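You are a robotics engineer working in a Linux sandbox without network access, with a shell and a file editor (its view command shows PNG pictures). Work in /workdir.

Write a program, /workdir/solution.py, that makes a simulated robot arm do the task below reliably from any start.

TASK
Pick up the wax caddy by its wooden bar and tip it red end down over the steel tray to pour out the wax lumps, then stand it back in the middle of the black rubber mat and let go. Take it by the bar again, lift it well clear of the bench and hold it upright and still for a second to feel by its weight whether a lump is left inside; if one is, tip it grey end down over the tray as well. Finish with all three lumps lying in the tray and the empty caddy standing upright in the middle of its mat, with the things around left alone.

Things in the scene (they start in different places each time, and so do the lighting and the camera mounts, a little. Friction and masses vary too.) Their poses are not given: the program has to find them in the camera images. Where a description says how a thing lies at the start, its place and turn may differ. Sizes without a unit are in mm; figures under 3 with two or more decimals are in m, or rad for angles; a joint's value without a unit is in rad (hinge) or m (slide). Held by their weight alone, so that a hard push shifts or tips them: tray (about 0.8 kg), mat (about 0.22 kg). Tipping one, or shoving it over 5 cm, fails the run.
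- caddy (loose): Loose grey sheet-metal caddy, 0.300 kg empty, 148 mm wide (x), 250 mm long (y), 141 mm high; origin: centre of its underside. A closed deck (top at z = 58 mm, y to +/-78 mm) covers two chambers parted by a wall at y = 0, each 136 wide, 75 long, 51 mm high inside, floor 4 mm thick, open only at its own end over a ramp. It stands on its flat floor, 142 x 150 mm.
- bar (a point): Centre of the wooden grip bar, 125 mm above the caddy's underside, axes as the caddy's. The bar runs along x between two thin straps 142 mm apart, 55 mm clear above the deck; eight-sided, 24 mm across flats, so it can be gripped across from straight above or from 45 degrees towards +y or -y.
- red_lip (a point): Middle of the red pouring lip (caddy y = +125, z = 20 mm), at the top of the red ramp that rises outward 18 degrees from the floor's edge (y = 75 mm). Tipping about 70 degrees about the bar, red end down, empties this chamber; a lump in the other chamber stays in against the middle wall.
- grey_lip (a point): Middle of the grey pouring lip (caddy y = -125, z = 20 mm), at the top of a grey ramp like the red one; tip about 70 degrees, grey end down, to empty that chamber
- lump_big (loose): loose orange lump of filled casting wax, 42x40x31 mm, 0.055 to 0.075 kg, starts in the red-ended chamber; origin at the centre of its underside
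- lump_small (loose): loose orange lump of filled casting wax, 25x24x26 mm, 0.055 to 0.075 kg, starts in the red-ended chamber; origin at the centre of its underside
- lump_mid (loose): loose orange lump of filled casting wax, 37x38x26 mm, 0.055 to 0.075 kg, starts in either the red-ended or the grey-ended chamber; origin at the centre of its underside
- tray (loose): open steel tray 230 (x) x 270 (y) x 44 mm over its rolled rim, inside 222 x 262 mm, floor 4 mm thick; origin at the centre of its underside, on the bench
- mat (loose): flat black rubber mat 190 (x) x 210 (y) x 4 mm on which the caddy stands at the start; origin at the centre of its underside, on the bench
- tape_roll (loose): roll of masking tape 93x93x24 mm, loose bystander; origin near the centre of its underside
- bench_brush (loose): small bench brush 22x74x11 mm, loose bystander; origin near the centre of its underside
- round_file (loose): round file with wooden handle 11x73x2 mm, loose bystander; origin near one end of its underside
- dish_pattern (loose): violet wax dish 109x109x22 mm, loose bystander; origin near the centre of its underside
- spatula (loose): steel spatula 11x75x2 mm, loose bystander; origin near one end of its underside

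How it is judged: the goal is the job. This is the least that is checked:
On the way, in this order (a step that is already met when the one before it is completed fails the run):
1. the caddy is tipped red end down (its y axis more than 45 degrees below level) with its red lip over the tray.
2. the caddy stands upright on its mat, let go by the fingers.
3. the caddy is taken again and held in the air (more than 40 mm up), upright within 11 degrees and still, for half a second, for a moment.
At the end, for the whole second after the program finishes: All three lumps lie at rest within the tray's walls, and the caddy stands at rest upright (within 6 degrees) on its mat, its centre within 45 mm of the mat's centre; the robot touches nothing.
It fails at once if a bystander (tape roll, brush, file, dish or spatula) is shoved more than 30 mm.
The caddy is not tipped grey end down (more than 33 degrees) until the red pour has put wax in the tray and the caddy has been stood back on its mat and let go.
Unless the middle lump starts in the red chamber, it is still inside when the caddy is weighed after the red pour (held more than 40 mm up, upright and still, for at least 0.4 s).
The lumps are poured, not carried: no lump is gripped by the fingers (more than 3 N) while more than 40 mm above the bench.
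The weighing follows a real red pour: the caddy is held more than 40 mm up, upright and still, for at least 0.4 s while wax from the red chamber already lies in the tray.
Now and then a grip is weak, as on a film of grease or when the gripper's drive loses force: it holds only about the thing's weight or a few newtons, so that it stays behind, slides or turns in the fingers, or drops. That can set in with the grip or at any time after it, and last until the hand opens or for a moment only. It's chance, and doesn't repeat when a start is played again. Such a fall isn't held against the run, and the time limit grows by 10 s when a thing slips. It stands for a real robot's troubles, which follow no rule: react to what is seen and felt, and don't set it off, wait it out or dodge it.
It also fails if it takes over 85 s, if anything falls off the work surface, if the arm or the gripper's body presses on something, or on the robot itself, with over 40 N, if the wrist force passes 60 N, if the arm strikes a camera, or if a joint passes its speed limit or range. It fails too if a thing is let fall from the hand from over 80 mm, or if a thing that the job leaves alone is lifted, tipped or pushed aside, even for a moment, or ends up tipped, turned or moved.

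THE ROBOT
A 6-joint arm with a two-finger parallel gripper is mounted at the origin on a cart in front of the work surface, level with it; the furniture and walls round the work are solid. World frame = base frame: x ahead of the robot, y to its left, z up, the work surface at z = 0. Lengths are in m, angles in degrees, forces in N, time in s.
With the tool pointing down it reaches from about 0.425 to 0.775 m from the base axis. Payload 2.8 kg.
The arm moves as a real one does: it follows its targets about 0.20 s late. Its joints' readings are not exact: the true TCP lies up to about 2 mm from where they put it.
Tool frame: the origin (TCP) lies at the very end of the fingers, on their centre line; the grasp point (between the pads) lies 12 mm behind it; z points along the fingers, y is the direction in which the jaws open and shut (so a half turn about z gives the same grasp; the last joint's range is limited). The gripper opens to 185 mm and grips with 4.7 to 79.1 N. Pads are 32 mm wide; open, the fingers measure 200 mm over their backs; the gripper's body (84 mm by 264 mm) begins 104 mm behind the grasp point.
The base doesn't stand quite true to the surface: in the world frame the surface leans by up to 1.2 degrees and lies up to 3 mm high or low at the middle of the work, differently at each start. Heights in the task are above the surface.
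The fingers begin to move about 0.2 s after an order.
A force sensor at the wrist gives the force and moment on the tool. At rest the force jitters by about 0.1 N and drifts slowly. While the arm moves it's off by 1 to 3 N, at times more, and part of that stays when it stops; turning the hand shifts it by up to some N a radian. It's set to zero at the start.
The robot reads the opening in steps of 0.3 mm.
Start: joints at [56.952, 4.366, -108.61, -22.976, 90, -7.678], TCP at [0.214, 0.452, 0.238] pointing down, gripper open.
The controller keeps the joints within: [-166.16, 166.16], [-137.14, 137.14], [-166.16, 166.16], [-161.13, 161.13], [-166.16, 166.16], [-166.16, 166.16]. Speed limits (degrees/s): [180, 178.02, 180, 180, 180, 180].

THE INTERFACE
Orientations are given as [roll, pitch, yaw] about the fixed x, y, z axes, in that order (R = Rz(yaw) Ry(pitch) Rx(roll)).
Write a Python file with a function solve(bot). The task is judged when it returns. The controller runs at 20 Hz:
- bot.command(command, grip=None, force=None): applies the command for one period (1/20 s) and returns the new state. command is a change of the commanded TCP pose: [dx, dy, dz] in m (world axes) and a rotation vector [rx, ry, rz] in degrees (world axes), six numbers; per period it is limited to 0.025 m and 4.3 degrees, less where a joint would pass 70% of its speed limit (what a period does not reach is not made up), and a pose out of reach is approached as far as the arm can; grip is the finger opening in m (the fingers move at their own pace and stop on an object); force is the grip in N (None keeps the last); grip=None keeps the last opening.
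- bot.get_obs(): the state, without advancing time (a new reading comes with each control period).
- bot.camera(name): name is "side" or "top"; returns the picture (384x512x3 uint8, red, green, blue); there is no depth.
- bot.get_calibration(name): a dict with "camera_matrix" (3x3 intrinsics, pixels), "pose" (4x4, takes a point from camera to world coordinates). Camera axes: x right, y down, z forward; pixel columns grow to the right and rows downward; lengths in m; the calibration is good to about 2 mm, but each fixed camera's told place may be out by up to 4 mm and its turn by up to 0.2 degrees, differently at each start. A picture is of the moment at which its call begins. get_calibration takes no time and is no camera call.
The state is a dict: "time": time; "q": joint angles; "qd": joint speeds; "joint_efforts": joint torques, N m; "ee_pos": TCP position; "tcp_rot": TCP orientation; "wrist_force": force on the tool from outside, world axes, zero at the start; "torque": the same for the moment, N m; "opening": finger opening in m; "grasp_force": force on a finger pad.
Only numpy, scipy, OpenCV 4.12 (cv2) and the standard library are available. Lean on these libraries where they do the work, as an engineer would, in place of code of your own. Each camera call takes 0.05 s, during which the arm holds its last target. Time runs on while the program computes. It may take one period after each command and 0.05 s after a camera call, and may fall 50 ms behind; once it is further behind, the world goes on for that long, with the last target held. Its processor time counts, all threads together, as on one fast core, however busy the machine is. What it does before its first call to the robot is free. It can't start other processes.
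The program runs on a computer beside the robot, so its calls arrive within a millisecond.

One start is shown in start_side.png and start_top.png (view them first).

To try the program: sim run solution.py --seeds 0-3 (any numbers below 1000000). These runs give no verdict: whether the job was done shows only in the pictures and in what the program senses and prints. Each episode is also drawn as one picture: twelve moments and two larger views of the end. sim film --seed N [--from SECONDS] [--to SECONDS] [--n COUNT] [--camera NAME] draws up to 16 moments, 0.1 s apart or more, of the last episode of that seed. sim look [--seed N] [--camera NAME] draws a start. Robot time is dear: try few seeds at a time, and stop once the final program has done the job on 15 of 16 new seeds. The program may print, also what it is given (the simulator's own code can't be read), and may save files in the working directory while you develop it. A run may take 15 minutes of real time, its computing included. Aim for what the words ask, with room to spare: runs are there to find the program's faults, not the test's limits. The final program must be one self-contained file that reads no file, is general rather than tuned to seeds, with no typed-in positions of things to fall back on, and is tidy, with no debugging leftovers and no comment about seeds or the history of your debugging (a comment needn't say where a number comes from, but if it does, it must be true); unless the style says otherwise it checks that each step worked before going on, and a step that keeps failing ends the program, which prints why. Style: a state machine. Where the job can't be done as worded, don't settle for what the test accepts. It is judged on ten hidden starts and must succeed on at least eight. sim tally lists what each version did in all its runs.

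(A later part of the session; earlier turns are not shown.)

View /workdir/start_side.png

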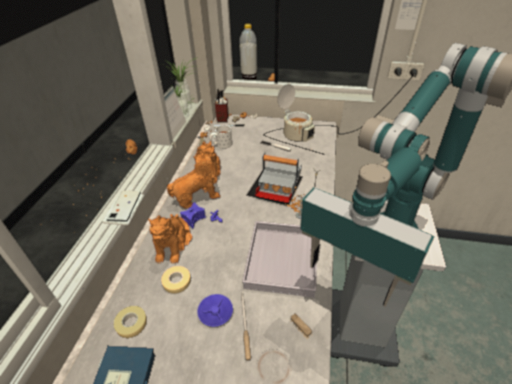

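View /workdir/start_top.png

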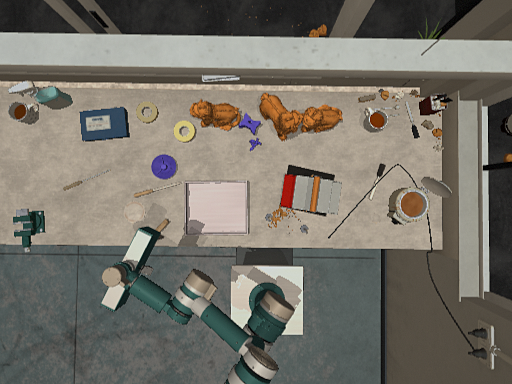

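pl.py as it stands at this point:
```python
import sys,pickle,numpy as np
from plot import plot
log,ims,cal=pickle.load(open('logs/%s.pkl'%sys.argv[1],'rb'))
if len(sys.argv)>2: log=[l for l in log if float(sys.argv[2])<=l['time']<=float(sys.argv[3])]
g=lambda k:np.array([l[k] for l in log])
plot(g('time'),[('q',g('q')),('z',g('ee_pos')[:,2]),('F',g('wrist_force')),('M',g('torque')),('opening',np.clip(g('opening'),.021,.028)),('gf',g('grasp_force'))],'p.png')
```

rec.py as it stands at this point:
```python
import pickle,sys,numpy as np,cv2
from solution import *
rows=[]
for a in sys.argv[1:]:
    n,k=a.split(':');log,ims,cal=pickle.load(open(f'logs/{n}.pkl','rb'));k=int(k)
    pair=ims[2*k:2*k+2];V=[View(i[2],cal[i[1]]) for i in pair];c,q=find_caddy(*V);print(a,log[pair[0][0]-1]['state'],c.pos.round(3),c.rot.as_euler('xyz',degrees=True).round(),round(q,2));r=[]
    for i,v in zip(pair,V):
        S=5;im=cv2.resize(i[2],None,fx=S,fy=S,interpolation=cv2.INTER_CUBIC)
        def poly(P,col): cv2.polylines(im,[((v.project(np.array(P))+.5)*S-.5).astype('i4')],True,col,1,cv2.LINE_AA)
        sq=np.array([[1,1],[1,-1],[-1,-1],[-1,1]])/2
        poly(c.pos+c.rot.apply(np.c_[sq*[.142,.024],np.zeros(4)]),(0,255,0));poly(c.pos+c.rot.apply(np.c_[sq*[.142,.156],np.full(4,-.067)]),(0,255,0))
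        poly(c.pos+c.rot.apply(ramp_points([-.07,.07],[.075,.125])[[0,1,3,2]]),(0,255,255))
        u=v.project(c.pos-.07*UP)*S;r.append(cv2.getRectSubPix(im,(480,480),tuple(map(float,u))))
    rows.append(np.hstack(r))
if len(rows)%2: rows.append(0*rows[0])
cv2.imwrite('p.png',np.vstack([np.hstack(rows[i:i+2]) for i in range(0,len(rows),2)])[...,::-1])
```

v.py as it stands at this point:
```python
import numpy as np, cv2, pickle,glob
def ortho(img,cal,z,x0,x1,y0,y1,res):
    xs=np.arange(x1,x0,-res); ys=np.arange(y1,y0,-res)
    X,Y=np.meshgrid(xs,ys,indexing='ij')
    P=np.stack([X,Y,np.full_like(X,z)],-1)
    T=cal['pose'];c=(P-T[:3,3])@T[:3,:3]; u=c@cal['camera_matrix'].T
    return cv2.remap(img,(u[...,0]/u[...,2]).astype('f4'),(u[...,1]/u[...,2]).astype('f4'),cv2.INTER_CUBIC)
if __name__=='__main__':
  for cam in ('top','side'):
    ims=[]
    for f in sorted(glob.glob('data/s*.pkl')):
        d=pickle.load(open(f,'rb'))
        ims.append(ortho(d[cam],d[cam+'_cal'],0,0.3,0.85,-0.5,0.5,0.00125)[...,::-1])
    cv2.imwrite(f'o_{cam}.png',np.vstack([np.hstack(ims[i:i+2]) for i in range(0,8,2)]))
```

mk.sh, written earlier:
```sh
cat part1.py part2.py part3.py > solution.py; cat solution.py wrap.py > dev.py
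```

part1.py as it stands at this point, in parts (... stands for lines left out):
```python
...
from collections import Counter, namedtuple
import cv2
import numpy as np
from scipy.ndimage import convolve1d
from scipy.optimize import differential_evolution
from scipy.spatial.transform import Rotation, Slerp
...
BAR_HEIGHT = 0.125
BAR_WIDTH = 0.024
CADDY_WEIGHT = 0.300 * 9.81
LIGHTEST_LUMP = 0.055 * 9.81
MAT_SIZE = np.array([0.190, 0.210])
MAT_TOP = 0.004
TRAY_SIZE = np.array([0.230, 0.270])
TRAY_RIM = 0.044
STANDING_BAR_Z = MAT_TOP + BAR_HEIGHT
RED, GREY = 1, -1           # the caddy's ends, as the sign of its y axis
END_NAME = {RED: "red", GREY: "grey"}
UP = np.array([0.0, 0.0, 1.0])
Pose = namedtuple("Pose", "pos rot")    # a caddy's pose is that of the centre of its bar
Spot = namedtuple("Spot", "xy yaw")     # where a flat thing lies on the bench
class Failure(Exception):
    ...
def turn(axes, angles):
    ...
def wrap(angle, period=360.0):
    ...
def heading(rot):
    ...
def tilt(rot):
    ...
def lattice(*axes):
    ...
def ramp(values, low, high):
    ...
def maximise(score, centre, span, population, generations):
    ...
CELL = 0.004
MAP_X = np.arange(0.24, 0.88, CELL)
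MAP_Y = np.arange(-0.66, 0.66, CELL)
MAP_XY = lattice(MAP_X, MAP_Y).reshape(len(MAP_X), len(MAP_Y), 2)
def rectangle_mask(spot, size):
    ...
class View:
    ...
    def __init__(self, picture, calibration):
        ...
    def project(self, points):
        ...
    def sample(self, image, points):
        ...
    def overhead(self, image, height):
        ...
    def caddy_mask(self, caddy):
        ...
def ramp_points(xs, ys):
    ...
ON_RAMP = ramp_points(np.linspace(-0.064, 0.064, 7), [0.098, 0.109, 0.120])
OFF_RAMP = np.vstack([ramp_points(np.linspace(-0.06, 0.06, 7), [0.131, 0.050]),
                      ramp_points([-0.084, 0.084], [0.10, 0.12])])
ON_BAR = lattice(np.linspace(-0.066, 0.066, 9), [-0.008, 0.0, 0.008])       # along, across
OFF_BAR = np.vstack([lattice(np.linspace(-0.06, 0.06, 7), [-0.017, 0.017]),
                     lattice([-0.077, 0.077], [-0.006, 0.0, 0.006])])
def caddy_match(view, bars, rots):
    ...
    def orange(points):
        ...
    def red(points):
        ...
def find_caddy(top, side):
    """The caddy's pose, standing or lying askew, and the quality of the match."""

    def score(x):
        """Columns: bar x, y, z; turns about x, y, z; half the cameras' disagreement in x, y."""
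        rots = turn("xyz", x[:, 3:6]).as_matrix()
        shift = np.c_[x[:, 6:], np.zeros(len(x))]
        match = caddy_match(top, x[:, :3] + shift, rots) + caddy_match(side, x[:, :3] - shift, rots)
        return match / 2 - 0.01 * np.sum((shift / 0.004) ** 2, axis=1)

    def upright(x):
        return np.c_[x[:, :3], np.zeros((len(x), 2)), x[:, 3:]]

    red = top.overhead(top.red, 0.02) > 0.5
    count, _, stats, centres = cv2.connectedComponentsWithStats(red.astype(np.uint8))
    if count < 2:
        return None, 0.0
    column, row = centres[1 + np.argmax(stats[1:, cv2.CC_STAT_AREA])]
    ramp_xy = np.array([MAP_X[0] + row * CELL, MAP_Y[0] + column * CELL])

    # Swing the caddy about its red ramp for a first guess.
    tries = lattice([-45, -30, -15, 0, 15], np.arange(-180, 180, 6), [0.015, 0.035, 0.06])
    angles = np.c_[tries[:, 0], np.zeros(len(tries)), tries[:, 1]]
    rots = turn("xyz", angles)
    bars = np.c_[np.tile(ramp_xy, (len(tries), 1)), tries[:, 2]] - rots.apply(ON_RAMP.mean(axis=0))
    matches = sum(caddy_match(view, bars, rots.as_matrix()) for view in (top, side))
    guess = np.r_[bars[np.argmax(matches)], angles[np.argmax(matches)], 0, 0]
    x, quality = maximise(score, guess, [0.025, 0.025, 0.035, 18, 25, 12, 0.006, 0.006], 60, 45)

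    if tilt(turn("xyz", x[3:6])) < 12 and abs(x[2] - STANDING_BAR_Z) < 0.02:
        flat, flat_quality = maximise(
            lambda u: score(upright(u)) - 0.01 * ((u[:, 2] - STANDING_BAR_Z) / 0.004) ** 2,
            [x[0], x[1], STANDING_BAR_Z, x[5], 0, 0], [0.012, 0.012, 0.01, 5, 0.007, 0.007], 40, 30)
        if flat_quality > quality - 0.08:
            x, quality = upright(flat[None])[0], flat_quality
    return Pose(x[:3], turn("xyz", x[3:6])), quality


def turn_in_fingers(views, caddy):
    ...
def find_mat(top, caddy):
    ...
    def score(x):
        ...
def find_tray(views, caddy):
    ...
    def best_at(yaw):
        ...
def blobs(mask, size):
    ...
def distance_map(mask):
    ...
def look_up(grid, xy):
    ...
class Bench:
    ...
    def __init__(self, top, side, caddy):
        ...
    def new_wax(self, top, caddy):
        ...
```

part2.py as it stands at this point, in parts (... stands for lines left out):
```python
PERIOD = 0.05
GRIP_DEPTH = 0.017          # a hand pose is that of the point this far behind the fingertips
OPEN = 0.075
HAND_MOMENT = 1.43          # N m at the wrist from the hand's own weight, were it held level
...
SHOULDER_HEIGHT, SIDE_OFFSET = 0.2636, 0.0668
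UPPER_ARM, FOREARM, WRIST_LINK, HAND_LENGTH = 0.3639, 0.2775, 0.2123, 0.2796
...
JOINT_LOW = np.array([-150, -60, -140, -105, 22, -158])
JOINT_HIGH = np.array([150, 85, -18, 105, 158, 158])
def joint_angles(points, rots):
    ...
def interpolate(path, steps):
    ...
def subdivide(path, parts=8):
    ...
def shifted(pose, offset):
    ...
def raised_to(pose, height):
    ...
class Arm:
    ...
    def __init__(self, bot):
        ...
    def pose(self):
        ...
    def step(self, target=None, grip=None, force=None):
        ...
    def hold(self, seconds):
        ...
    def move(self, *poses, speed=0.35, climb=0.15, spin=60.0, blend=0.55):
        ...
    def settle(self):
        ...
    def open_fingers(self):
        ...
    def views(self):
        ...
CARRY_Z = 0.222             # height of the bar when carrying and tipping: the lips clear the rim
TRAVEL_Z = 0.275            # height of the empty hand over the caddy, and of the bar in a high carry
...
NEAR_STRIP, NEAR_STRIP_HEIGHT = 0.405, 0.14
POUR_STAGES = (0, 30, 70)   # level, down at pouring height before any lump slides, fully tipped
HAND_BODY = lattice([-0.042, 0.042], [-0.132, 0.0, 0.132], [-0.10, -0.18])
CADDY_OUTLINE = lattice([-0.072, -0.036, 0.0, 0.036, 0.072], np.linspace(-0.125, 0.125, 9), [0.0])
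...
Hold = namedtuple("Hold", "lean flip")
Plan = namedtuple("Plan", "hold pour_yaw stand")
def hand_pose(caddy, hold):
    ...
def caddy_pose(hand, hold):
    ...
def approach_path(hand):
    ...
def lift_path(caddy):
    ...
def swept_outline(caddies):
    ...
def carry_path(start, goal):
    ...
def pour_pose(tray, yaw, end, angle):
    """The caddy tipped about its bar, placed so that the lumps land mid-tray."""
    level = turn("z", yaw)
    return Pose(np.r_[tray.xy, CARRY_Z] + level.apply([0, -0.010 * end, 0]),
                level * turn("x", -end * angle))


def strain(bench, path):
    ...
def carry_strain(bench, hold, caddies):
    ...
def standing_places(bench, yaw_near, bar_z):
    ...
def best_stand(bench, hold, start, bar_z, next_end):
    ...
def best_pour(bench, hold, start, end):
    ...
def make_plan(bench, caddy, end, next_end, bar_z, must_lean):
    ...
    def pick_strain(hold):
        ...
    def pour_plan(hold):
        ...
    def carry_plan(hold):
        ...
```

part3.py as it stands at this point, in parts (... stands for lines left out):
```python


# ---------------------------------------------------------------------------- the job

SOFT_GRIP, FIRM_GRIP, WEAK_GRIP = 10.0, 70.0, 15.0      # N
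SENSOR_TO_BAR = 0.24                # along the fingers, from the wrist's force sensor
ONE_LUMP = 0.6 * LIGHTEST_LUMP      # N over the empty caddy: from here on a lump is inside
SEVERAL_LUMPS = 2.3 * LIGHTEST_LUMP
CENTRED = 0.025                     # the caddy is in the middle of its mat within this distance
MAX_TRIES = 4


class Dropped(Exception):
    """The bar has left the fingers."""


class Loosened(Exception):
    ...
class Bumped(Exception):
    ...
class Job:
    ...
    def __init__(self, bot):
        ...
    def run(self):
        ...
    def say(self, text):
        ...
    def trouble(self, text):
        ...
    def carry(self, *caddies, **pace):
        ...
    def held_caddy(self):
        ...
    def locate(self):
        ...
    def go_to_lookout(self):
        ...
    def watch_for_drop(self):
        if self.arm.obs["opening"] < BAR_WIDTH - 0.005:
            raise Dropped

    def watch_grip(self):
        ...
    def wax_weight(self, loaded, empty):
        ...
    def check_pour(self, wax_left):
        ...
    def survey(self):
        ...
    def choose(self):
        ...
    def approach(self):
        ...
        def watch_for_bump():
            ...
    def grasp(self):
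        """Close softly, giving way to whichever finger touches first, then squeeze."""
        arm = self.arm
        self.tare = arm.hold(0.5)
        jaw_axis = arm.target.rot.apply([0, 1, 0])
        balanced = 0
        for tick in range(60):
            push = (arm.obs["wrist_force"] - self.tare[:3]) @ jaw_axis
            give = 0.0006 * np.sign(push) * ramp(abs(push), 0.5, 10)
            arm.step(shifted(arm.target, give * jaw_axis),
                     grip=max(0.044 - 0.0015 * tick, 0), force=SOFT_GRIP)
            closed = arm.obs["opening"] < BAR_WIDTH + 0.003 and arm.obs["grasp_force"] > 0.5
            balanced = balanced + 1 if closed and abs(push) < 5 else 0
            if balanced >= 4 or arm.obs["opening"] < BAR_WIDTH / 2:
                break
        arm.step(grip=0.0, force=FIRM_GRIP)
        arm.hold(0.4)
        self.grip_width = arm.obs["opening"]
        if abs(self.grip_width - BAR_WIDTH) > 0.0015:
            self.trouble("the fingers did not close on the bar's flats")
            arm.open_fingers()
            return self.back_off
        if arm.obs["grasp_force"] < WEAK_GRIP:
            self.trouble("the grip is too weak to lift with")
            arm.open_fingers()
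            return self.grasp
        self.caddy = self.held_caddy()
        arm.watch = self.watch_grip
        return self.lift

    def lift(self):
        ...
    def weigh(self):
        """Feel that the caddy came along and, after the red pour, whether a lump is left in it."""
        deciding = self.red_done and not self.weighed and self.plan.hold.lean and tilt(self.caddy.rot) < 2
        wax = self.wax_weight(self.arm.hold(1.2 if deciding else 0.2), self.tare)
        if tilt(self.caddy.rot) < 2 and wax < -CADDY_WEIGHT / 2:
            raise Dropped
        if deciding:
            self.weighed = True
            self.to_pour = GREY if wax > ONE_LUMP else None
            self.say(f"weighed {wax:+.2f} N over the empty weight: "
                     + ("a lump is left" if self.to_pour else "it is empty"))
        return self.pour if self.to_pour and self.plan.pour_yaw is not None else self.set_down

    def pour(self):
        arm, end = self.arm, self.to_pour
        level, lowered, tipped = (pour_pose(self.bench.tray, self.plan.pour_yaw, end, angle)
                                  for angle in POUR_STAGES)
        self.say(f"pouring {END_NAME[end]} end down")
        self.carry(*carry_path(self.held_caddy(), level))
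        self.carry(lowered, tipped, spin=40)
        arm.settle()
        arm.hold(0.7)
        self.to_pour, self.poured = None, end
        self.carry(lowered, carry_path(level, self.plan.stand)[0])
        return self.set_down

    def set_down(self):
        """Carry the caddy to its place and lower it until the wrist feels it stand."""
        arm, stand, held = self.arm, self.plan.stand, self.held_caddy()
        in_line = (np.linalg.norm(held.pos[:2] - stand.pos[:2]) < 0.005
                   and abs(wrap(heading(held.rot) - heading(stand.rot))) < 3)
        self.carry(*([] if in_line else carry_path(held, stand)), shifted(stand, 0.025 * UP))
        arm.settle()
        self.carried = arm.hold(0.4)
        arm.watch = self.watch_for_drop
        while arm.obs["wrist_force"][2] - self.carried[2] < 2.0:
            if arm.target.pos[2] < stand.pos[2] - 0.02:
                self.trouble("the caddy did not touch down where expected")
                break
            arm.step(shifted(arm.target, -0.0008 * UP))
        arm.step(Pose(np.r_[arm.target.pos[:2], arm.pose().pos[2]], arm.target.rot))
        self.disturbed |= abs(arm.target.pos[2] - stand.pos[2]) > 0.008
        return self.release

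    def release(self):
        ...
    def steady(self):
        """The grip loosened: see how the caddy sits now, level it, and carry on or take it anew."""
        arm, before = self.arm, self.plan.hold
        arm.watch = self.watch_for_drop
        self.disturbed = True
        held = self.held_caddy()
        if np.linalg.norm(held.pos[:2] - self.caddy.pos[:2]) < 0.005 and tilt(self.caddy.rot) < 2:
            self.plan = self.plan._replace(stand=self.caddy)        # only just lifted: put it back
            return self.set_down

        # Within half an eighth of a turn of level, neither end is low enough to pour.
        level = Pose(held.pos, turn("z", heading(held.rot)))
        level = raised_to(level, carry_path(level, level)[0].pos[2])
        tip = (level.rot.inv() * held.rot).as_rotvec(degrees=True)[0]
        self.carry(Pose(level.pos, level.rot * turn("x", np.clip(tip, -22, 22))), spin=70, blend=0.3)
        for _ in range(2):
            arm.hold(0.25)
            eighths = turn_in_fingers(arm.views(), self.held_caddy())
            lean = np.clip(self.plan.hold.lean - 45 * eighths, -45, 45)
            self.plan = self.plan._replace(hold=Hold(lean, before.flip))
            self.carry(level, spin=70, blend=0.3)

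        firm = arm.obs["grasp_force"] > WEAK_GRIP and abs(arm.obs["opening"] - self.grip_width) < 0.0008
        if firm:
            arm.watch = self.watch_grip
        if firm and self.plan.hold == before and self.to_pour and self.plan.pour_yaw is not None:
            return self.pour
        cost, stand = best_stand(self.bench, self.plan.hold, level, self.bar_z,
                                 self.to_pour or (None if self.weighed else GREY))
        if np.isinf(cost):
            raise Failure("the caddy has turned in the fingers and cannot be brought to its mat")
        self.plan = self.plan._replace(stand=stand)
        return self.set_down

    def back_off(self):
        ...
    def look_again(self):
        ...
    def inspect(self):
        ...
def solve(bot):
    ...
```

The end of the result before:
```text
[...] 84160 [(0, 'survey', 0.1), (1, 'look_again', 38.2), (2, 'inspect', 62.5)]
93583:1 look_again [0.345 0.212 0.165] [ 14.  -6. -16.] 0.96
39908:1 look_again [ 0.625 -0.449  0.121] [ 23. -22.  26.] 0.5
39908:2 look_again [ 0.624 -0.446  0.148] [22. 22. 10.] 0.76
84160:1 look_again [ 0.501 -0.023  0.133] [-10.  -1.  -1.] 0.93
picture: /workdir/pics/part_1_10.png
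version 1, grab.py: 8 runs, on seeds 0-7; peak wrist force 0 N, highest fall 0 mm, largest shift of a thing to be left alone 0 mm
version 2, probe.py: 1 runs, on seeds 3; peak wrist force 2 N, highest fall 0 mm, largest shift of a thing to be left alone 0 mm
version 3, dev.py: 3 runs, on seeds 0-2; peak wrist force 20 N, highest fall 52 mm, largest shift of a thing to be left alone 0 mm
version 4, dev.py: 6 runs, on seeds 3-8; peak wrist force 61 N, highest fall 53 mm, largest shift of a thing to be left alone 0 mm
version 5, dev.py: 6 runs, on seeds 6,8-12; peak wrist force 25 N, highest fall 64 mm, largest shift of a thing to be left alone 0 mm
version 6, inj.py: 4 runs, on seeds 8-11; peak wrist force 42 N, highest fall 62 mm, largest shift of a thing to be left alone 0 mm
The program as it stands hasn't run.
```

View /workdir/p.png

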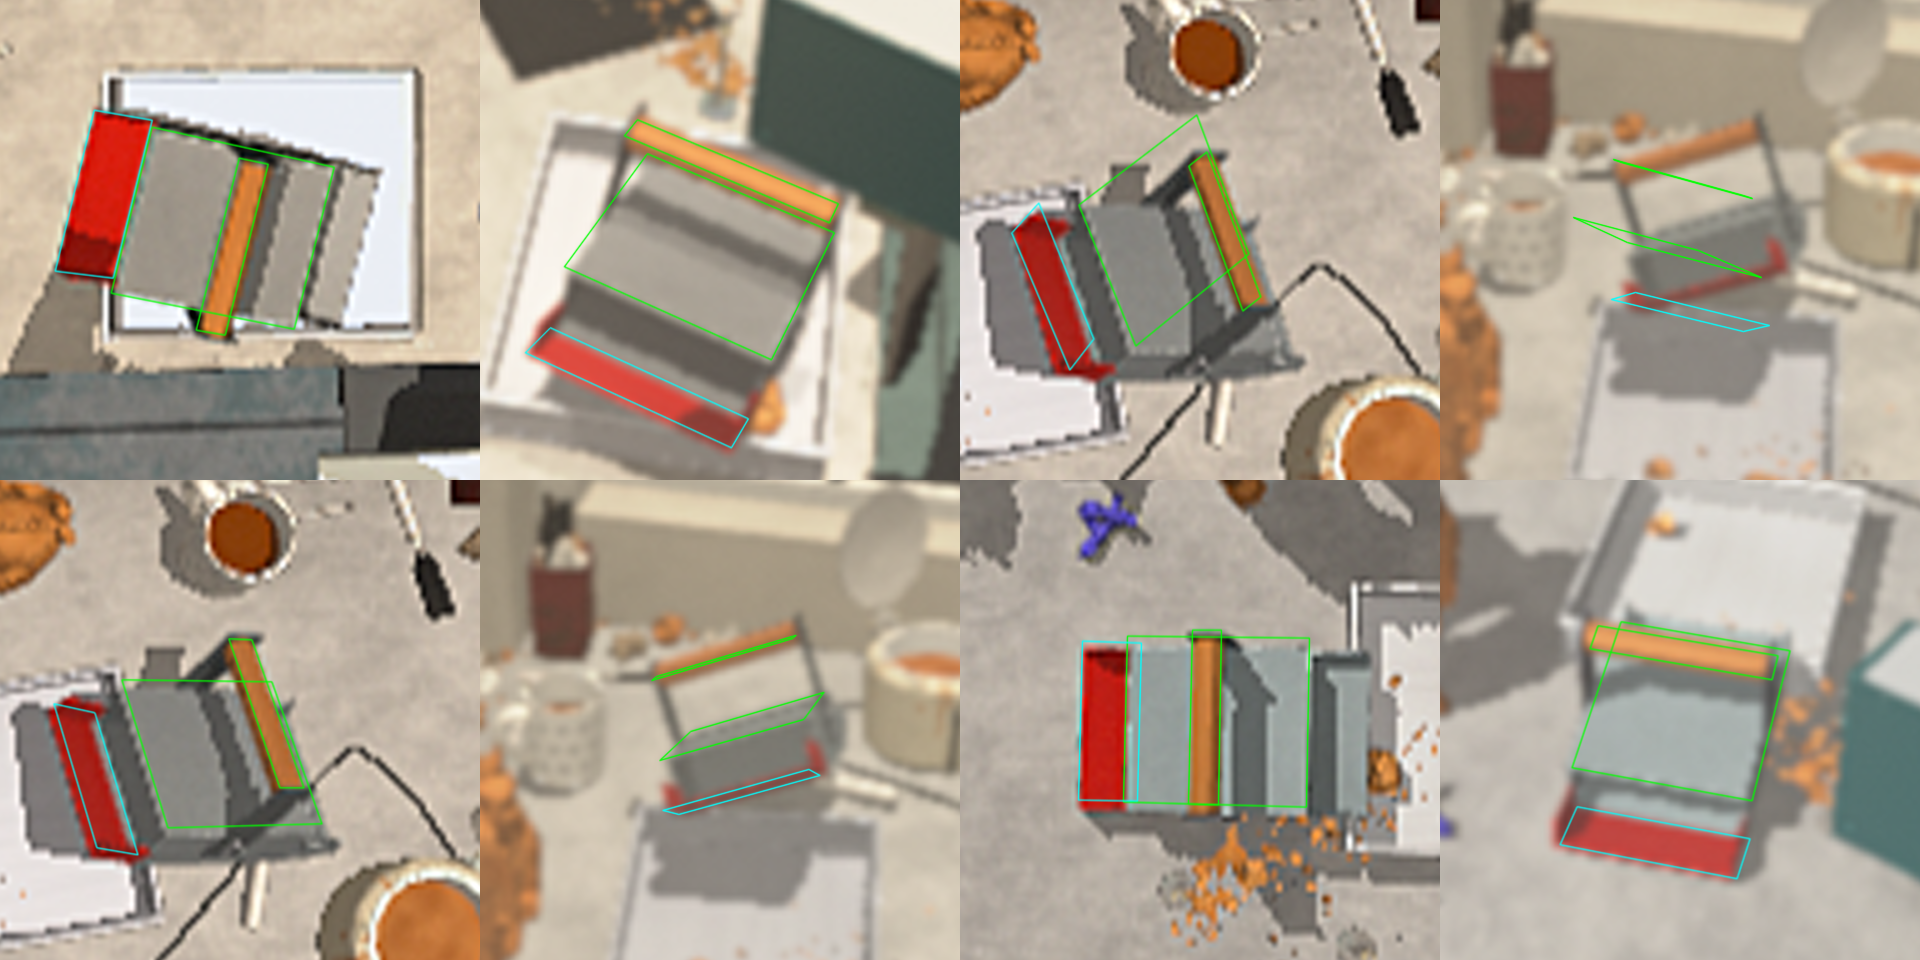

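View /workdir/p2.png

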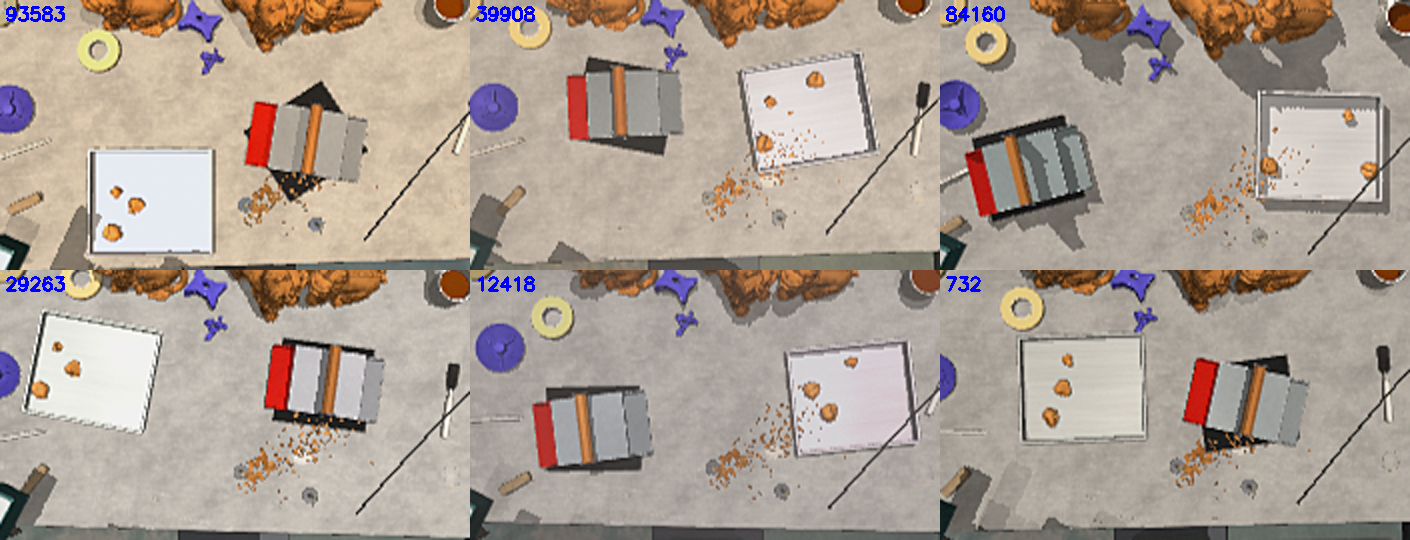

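```bash
cd /workdir; cat > pk.py <<'E'
import pickle,sys,numpy as np,itertools
for n in sys.argv[1:]:
    log=pickle.load(open(f'logs/{n}.pkl','rb'))[0]
    s=''
    for k,g in itertools.groupby(log,lambda l:l['state']):
        g=list(g);l=max(g,key=lambda l:np.linalg.norm(l['wrist_force']));f=np.linalg.norm(l['wrist_force'])
        if f>13:s+=' %s@%.1f:%.0f'%(k,l['time'],f)
    print(n,s)
E
python3 pk.py 93583 39908 84160 12418 75092 29263; python3 pl.py 93583 12 30
```

View /workdir/p.png

```text
93583  set_down@53.2:39 release@53.3:43 release@67.2:16
39908  set_down@40.4:21 release@40.5:19 grasp@47.5:22
84160  set_down@22.1:16 release@22.3:17
12418  release@21.6:14 set_down@35.0:23 release@35.1:25
75092  set_down@21.9:24 release@22.0:23
29263  set_down@21.4:16 release@21.6:17
```

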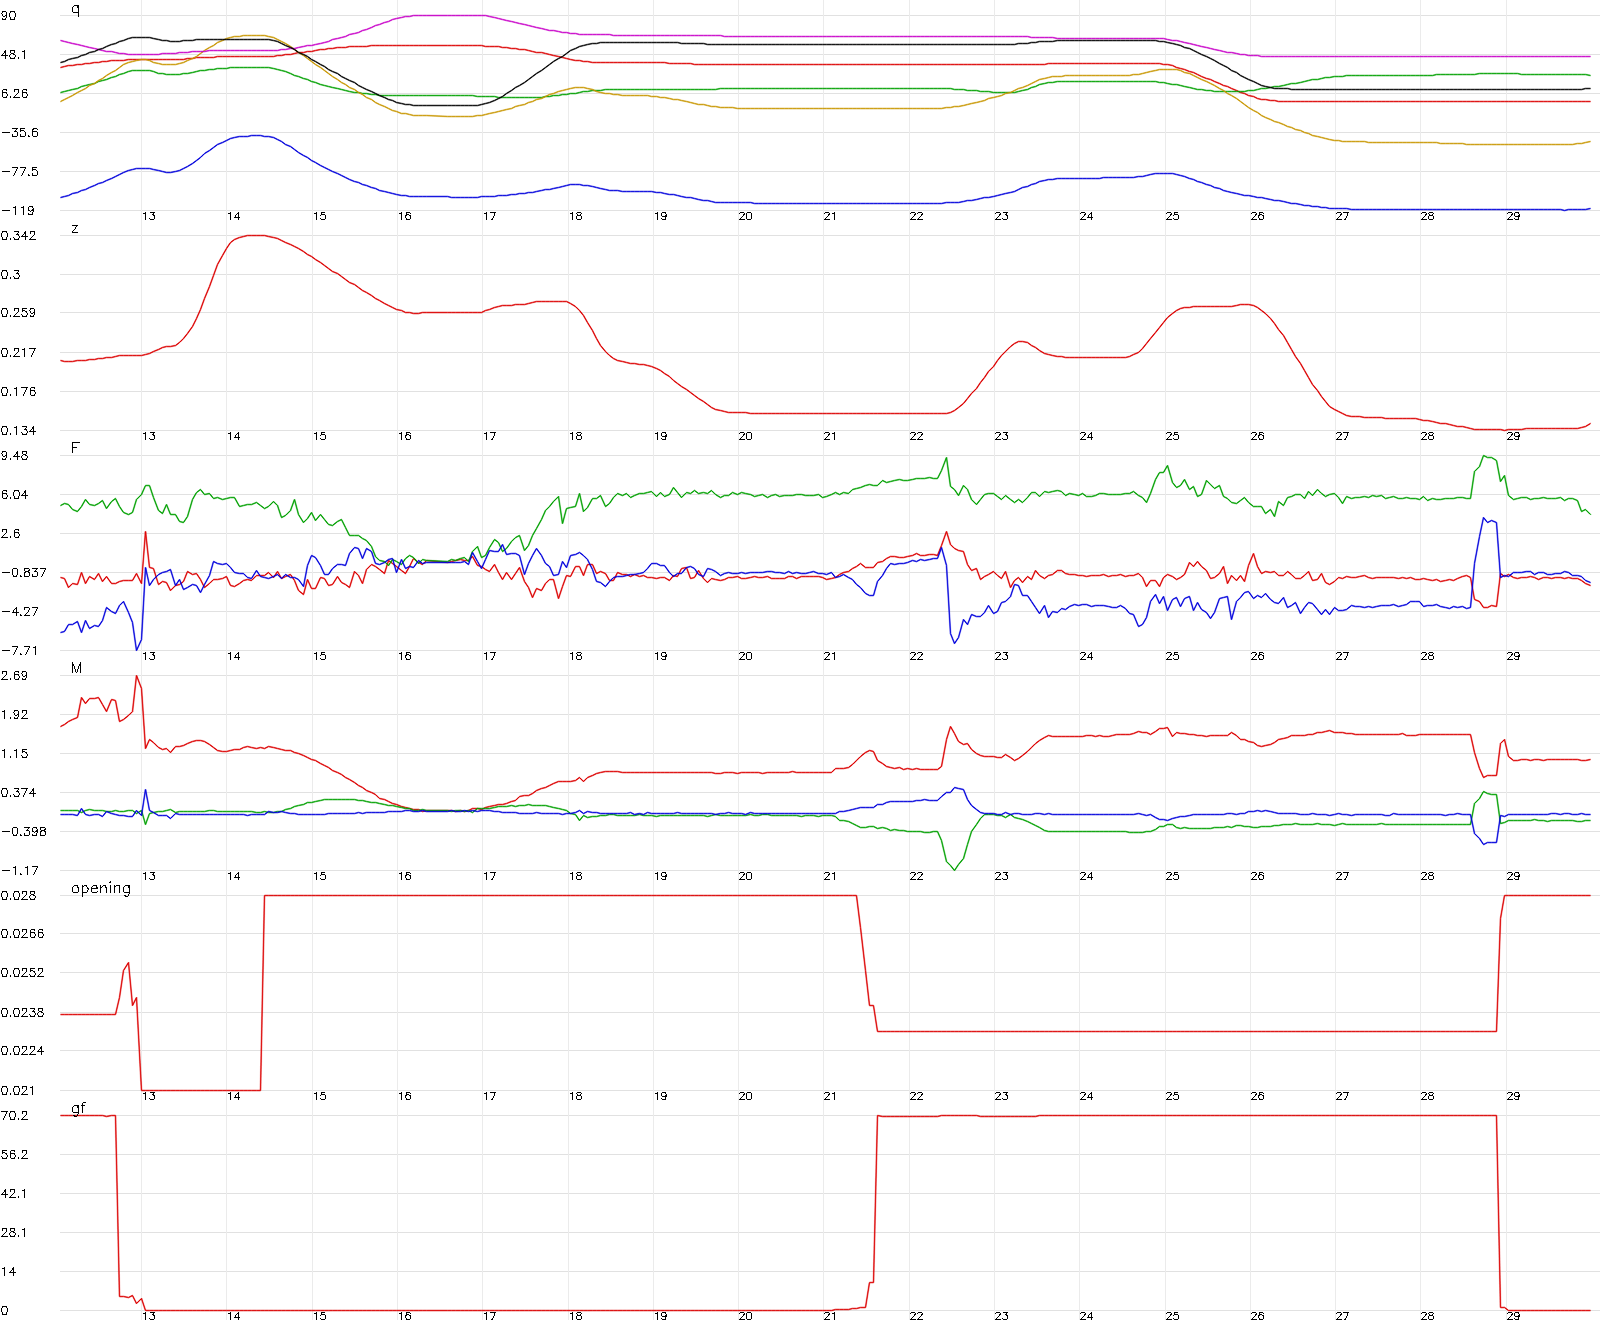

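```bash
cd /workdir; python3 - <<'E'
def sub(s,a,b):
    assert s.count(a)==1,(a,s.count(a)); return s.replace(a,b)
s=open('part1.py').read()
a=s.index("    # Swing the caddy");b=s.index("    if tilt(turn(\"xyz\", x[3:6]))")
s=s[:a]+'''    def fit(roll):
        """Swing the caddy about its red ramp for a first guess, then refine that."""
        tries = lattice(np.arange(-45, 31, 15), [roll], np.arange(-180, 180, 6), [0.015, 0.04, 0.065])
        rots = turn("xyz", tries[:, :3])
        bars = np.c_[np.tile(ramp_xy, (len(tries), 1)), tries[:, 3]] - rots.apply(ON_RAMP.mean(axis=0))
        best = np.argmax(sum(caddy_match(view, bars, rots.as_matrix()) for view in (top, side)))
        return maximise(score, np.r_[bars[best], tries[best, :3], 0, 0],
                        [0.03, 0.03, 0.035, 18, 20, 14, 0.006, 0.006], 70, 60)

    x, quality = max(map(fit, (0, -22, 22)), key=lambda result: result[1])
'''+s[b:]
open('part1.py','w').write(s)
s=open('part2.py').read()
s=sub(s,"-0.010 * end","-0.020 * end")
open('part2.py','w').write(s)
s=open('part3.py').read()
s=sub(s,"SOFT_GRIP, FIRM_GRIP, WEAK_GRIP = 10.0, 70.0, 15.0      # N\n","SOFT_GRIP, LANDING_GRIP, FIRM_GRIP = 10.0, 20.0, 70.0       # N\nWEAK_GRIP = 15.0                    # N: a firm grip that reads less than this has failed\n")
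s=sub(s,'''        self.carry(lowered, tipped, spin=40)
        arm.settle()
        arm.hold(0.7)
        self.to_pour, self.poured = None, end
''','''        try:
            self.carry(lowered, tipped, spin=40)
            arm.settle()
            arm.hold(0.7)
        finally:
            # Even if the grip fails now, a tip this steep counts: the weight will show how it went.
            if tilt(caddy_pose(arm.pose(), self.plan.hold).rot) > 58:
                self.to_pour, self.poured = None, end
''')
s=sub(s,"shifted(stand, 0.025 * UP))","shifted(stand, 0.022 * UP))")
s=sub(s,'''        arm.watch = self.watch_for_drop
        while arm.obs["wrist_force"][2] - self.carried[2] < 2.0:
            if arm.target.pos[2] < stand.pos[2] - 0.02:
''','''        arm.watch = self.watch_for_drop
        while arm.obs["wrist_force"][2] - self.carried[2] < 2.0:
            to_go = arm.target.pos[2] - stand.pos[2]
            if to_go < -0.02:
''')
s=sub(s,"arm.step(shifted(arm.target, -0.0008 * UP))","speed = 0.016 if to_go > 0.006 else 0.008\n            arm.step(shifted(arm.target, -speed * PERIOD * UP), force=LANDING_GRIP)")
s=sub(s,'''        self.caddy = self.held_caddy()
        arm.watch''','''        self.caddy = self.held_caddy()
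        self.disturbed |= tilt(self.caddy.rot) > LEVEL
        arm.watch''')
s=s.replace("tilt(self.caddy.rot) < 2","tilt(self.caddy.rot) < LEVEL")
s=sub(s,"MAX_TRIES = 4\n","LEVEL = 2.0                         # a caddy tilted by more than this is lying askew\nMAX_TRIES = 4\n")
a=s.index("        deciding = self.red_done");b=s.index("            raise Dropped\n        if deciding")
s=s[:a]+'''        tared = tilt(self.caddy.rot) < LEVEL        # the hand has not turned since the tare
        deciding = tared and self.red_done and not self.weighed and self.plan.hold.lean
        wax = self.wax_weight(self.arm.hold(1.2 if deciding else 0.2), self.tare)
        if tared and wax < -CADDY_WEIGHT / 2:
'''+s[b:]
open('part3.py','w').write(s)
E
sh mk.sh; python3 rec.py 93583:1 39908:1 39908:2 84160:1 39908:0 12418:0 732:0 29263:0
cp dev.py inj.py; cat >> inj.py <<'E'
_TAB={'29263':('lift',1,0.7,99,'weak'),'42993':('pour',1,4.1,0.15,'weak'),'96314':('pour',1,1.2,99,'weak'),'3611':('pour',1,4.2,0.12,'weak')}
E
for s in 1 4-5 12; do sim run inj.py --seeds $s; done
```

```text
93583:1 look_again [0.345 0.212 0.166] [ 14.  -5. -16.] 0.96
39908:1 look_again [ 0.623 -0.441  0.153] [23. 20. 11.] 0.78
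39908:2 look_again [ 0.623 -0.442  0.153] [23. 20. 11.] 0.78
84160:1 look_again [ 0.501 -0.021  0.137] [-11.  -1.  -0.] 0.94
39908:0 survey [0.596 0.19  0.129] [ 0.  0. -9.] 0.92
12418:0 survey [0.448 0.263 0.13 ] [ 0.  0. -7.] 0.96
732:0 survey [ 0.511 -0.177  0.128] [ 0.  0. -6.] 0.81
29263:0 survey [ 0.574 -0.206  0.133] [  0.   0. -17.] 0.84
seed 1: ran (53.38 s, 1.23 s of it while the program computed)
  peaks (forces smoothed over 0.04 s; joint_speed as a share of its limit): {'wrist_N': 7.28, 'joint_speed': 0.38}
  printed:
      0.1 s    caddy [ 0.556 -0.256  0.132] [ 0.  0. 20.] lean 0 flip 0 pour 27 stand 3
      9.1 s  pouring red end down
    INJECT ('pour', 1, 4.2, 0.12, 'weak') 13.3917
     13.4 s  the grip on the bar loosened
     16.3 s    steady Hold(lean=np.int64(-45), flip=0) -> set_down
     20.6 s    touch 0.0131
     22.4 s  after the red pour, +1.19 N over the empty weight
     24.8 s    caddy [ 0.566 -0.277  0.132] [ 0.  0. -4.] lean -45 flip 0 pour 18 stand 3
     34.2 s  weighed +0.68 N over the empty weight: a lump is left
     34.2 s  pouring grey end down
     47.5 s    touch -0.0008
     49.4 s  after the grey pour, +0.00 N over the empty weight
     51.8 s  done: the empty caddy stands 3 mm from the middle of its mat
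    log 3611
seed 1 drawn, picture: /workdir/pics/film_29_1.png
1 run
seed 4: ran (70.74 s, 1.39 s of it while the program computed)
  peaks (forces smoothed over 0.04 s; joint_speed as a share of its limit): {'wrist_N': 6.89, 'joint_speed': 0.44}
  printed:
      0.1 s    caddy [0.485 0.293 0.131] [ 0.  0. -1.] lean 45 flip 0 pour -17 stand 14
      8.4 s  pouring red end down
    INJECT ('pour', 1, 4.1, 0.15, 'weak') 12.55
     12.6 s  the grip on the bar loosened
     15.2 s    steady Hold(lean=np.int64(0), flip=0) -> set_down
     19.1 s    touch 0.0155
     22.6 s    caddy [0.485 0.27  0.132] [ 0.  0. 14.] lean 45 flip 0 pour -8 stand 14
     30.2 s  pouring red end down
     42.6 s    touch 0.0013
     44.5 s  after the red pour, +0.53 N over the empty weight
     44.5 s    caddy [0.482 0.277 0.131] [ 0.  0. 14.] lean -45 flip 0 pour -8 stand 7
     53.1 s  weighed +0.69 N over the empty weight: a lump is left
     53.1 s  pouring grey end down
     65.2 s    touch 0.0012
     67.1 s  after the grey pour, -0.08 N over the empty weight
     69.1 s  done: the empty caddy stands 3 mm from the middle of its mat
    log 42993
seed 5: ran (80.28 s, 1.83 s of it while the program computed)
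  peaks (forces smoothed over 0.04 s; joint_speed as a share of its limit): {'wrist_N': 19.18, 'joint_speed': 0.43}
  printed:
      0.1 s    caddy [0.488 0.3   0.132] [ 0.  0. 36.] lean 45 flip 0 pour -10 stand 31
      8.3 s  pouring red end down
    INJECT ('pour', 1, 1.2, 99, 'weak') 9.55
      9.6 s  the grip on the bar loosened
     11.5 s    steady Hold(lean=np.int64(45), flip=0) -> set_down
     14.8 s    touch 0.0165
     18.4 s    caddy [0.511 0.272 0.132] [ 0.  0. 30.] lean 45 flip 0 pour -10 stand 31
     26.0 s  pouring red end down
     30.7 s  the grip on the bar loosened
     33.6 s    steady Hold(lean=np.int64(45), flip=0) -> set_down
     39.0 s    touch 0.0079
     40.9 s  after the red pour, +2.08 N over the empty weight
     40.9 s  the red pour left most of the wax inside
     42.6 s    caddy [0.489 0.306 0.134] [ 0.  0. 29.] lean 45 flip 0 pour -10 stand 31
     50.2 s  pouring red end down
     55.1 s  the grip on the bar loosened
     57.9 s    steady Hold(lean=np.int64(45), flip=0) -> set_down
     62.9 s    touch 0.0147
     64.8 s  after the red pour, +2.20 N over the empty weight
     64.8 s  the red pour left most of the wax inside
     66.5 s    caddy [0.482 0.306 0.132] [ 0.  0. 33.] lean 45 flip 0 pour -10 stand 31
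     74.0 s  pouring red end down
     78.9 s  the grip on the bar loosened
    stopped: the grip on the bar loosened (4 times)
    log 96314
seed 4 drawn, picture: /workdir/pics/film_31_4.png
seed 5 drawn, picture: /workdir/pics/film_31_5.png
2 run
seed 12: ran (56.53 s, 1.63 s of it while the program computed)
  peaks (forces smoothed over 0.04 s; joint_speed as a share of its limit): {'wrist_N': 6.26, 'joint_speed': 0.51}
  printed:
      0.1 s    caddy [ 0.574 -0.206  0.133] [  0.   0. -17.] lean 45 flip 0 pour -8 stand -6
    INJECT ('lift', 1, 0.7, 99, 'weak') 8.15
      8.2 s  the grip on the bar loosened
      8.2 s    steady Hold(lean=45, flip=0) -> set_down
     11.2 s    touch 0.0051
     15.5 s    caddy [ 0.573 -0.213  0.132] [  0.   0. -17.] lean 45 flip 0 pour -8 stand -6
     24.1 s  pouring red end down
     36.7 s    touch -0.0009
     38.6 s  after the red pour, +0.00 N over the empty weight
     38.6 s    caddy [ 0.566 -0.186  0.133] [ 0.  0. -6.] lean -45 flip 0 pour 19 stand -6
     47.2 s  weighed -0.11 N over the empty weight: it is empty
     50.8 s    touch 0.0018
     54.9 s  done: the empty caddy stands 4 mm from the middle of its mat
    log 29263
seed 12 drawn, picture: /workdir/pics/film_32_12.png
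1 run
```

```bash
cd /workdir; python3 pl.py 96314 24 35; sim film --seed 5 --from 28.6 --to 31.4 --n 8; ls -t pics | head -1
```

View /workdir/p.png

View /workdir/pics/film_31_5.png

```text
picture: /workdir/pics/part_2_5.png
part_2_5.png
```

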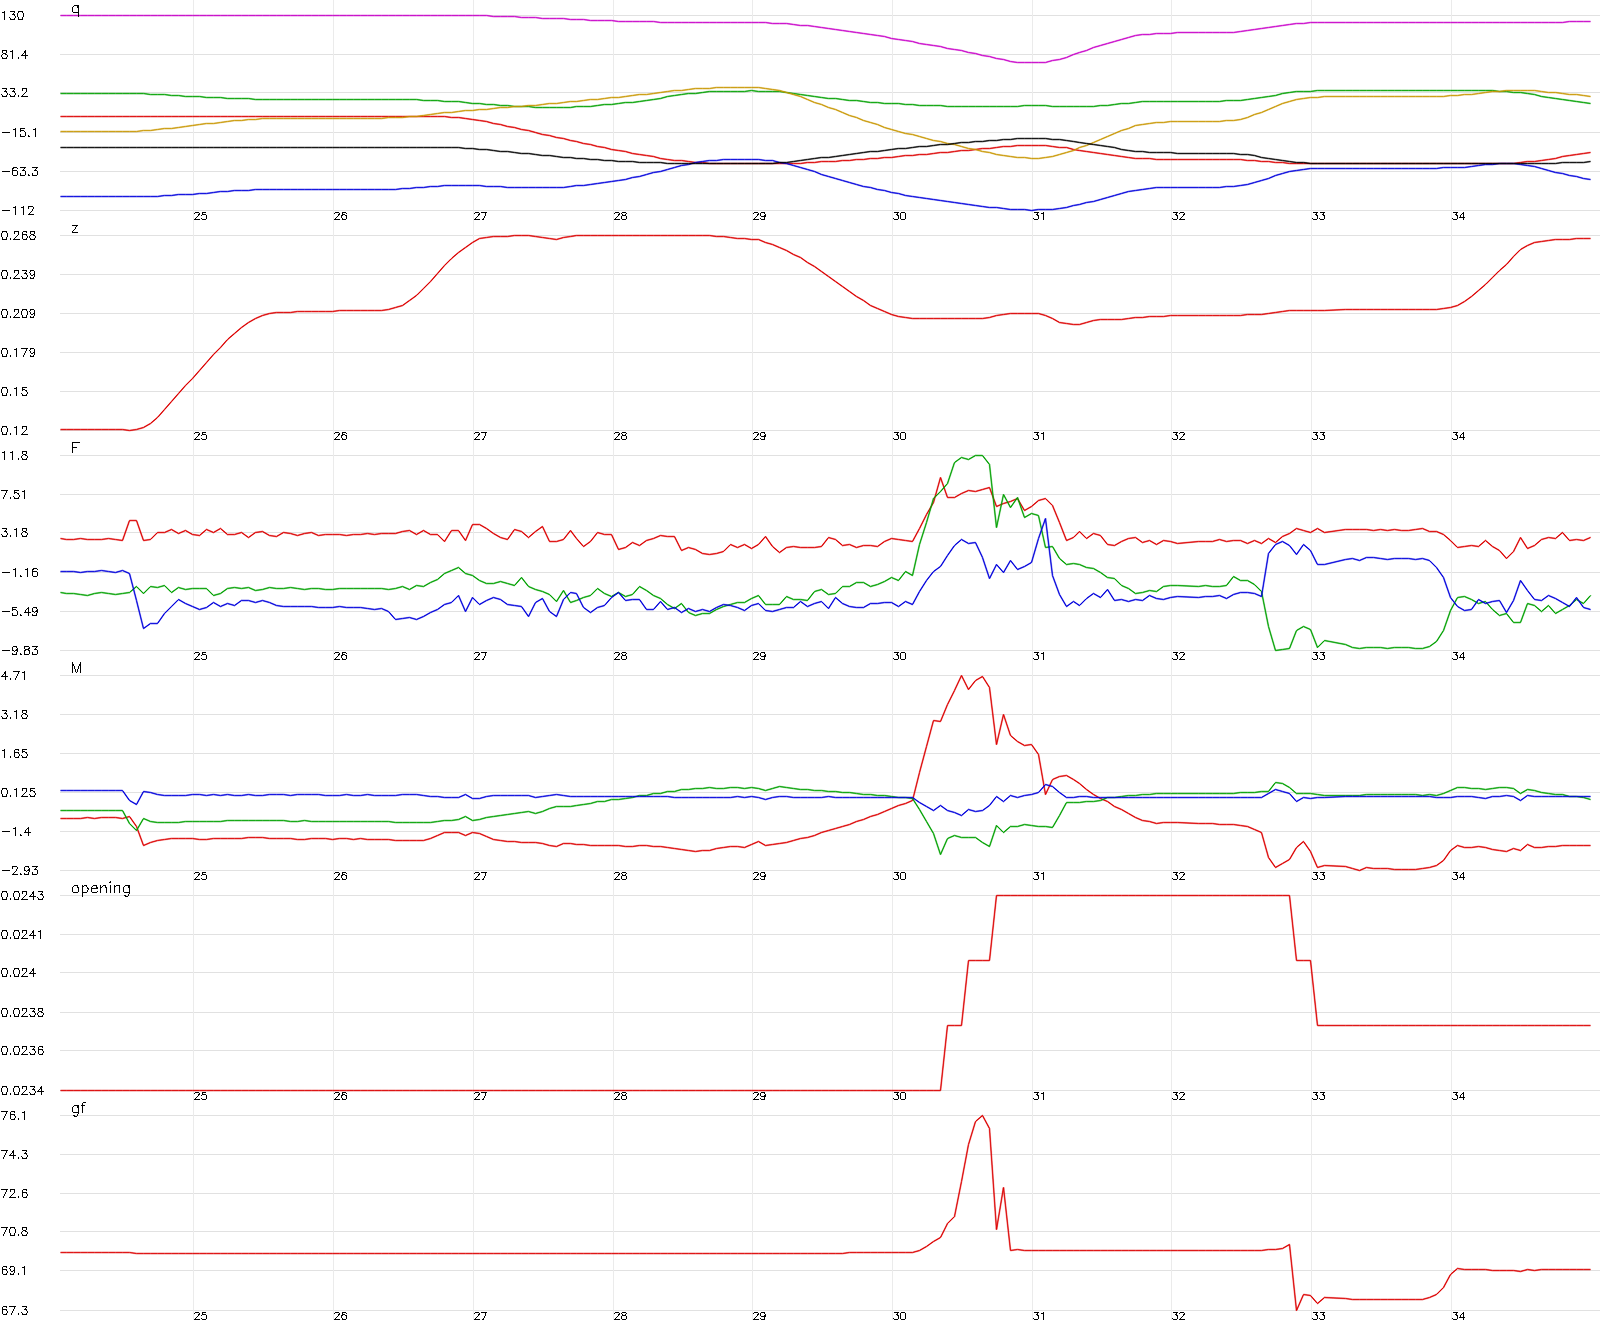

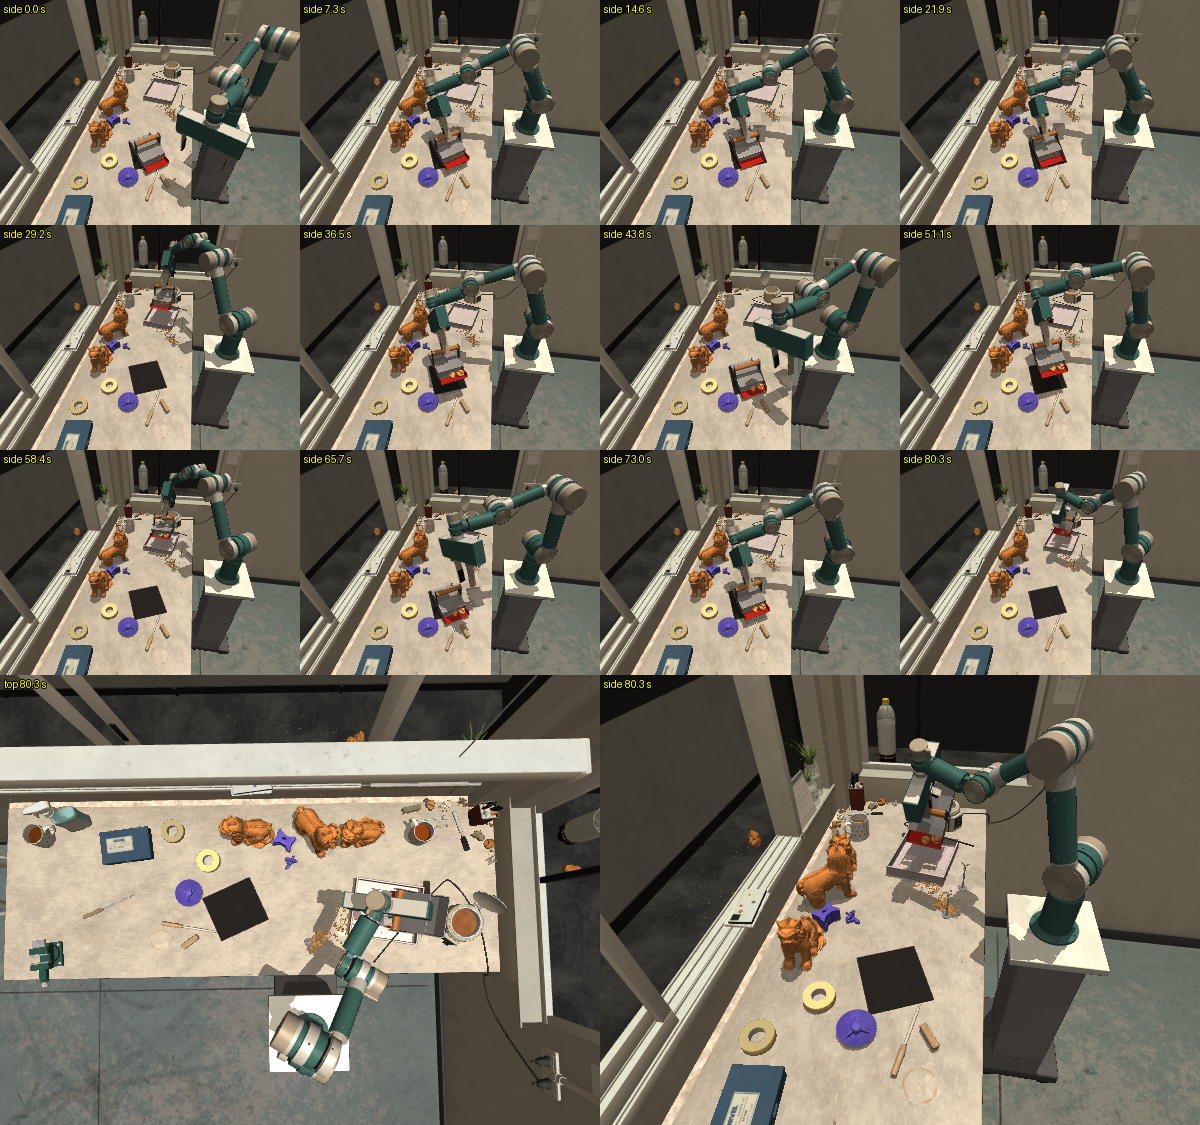

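```bash
cd /workdir; python3 - <<'E'
import pickle,numpy as np,cv2
from v import ortho
d=pickle.load(open('data/s03.pkl','rb'))
rows=[]
for z in (0,0.04,0.08,0.12):
    a=ortho(d['top'],d['top_cal'],z,.22,.68,-.7,-.2,.001);b=ortho(d['side'],d['side_cal'],z,.22,.68,-.7,-.2,.001)
    m=np.dstack([a[...,1],b[...,1],b[...,1]]).copy();cv2.putText(m,str(z),(5,20),0,.7,(0,0,255),2);rows.append(m)
cv2.imwrite('p2.png',np.vstack([np.hstack(rows[:2]),np.hstack(rows[2:])])[...,::-1])
log=pickle.load(open('logs/96314.pkl','rb'))[0]
for l in log:
    if 30.05<l['time']<30.5: print(l['ee_pos'].round(3),l['tcp_rot'].round(),l['wrist_force'].round(1),l['torque'].round(2))
E
```

View /workdir/p2.png

```text
[ 0.472 -0.318  0.206] [-170.    0.  -10.] [ 2.3 -1.1 -4.5] [-0.32 -0.1  -0.08]
[ 0.472 -0.319  0.205] [-172.    0.  -10.] [ 2.3 -1.6 -4.8] [-0.22 -0.12 -0.08]
[ 0.472 -0.319  0.205] [-174.    0.  -10.] [ 3.7  1.8 -3.3] [ 0.91 -0.56 -0.3 ]
[ 0.473 -0.319  0.205] [-176.    0.  -10.] [ 5.3  4.4 -2.1] [ 1.91 -1.02 -0.46]
[ 0.474 -0.318  0.205] [-178.   -0.  -10.] [ 6.6  7.  -1.1] [ 2.92 -1.48 -0.62]
[ 0.475 -0.318  0.205] [-180.   -0.  -10.] [ 9.4  7.8 -0.5] [ 2.89 -2.33 -0.4 ]
[ 0.475 -0.318  0.205] [178.  -0. -10.] [7.2 8.7 0.6] [ 3.56 -1.72 -0.62]
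[ 0.475 -0.319  0.205] [176.  -0. -10.] [ 7.1 11.   1.8] [ 4.1  -1.59 -0.68]
[ 0.475 -0.319  0.205] [174.  -0. -10.] [ 7.6 11.6  2.4] [ 4.71 -1.64 -0.81]
```

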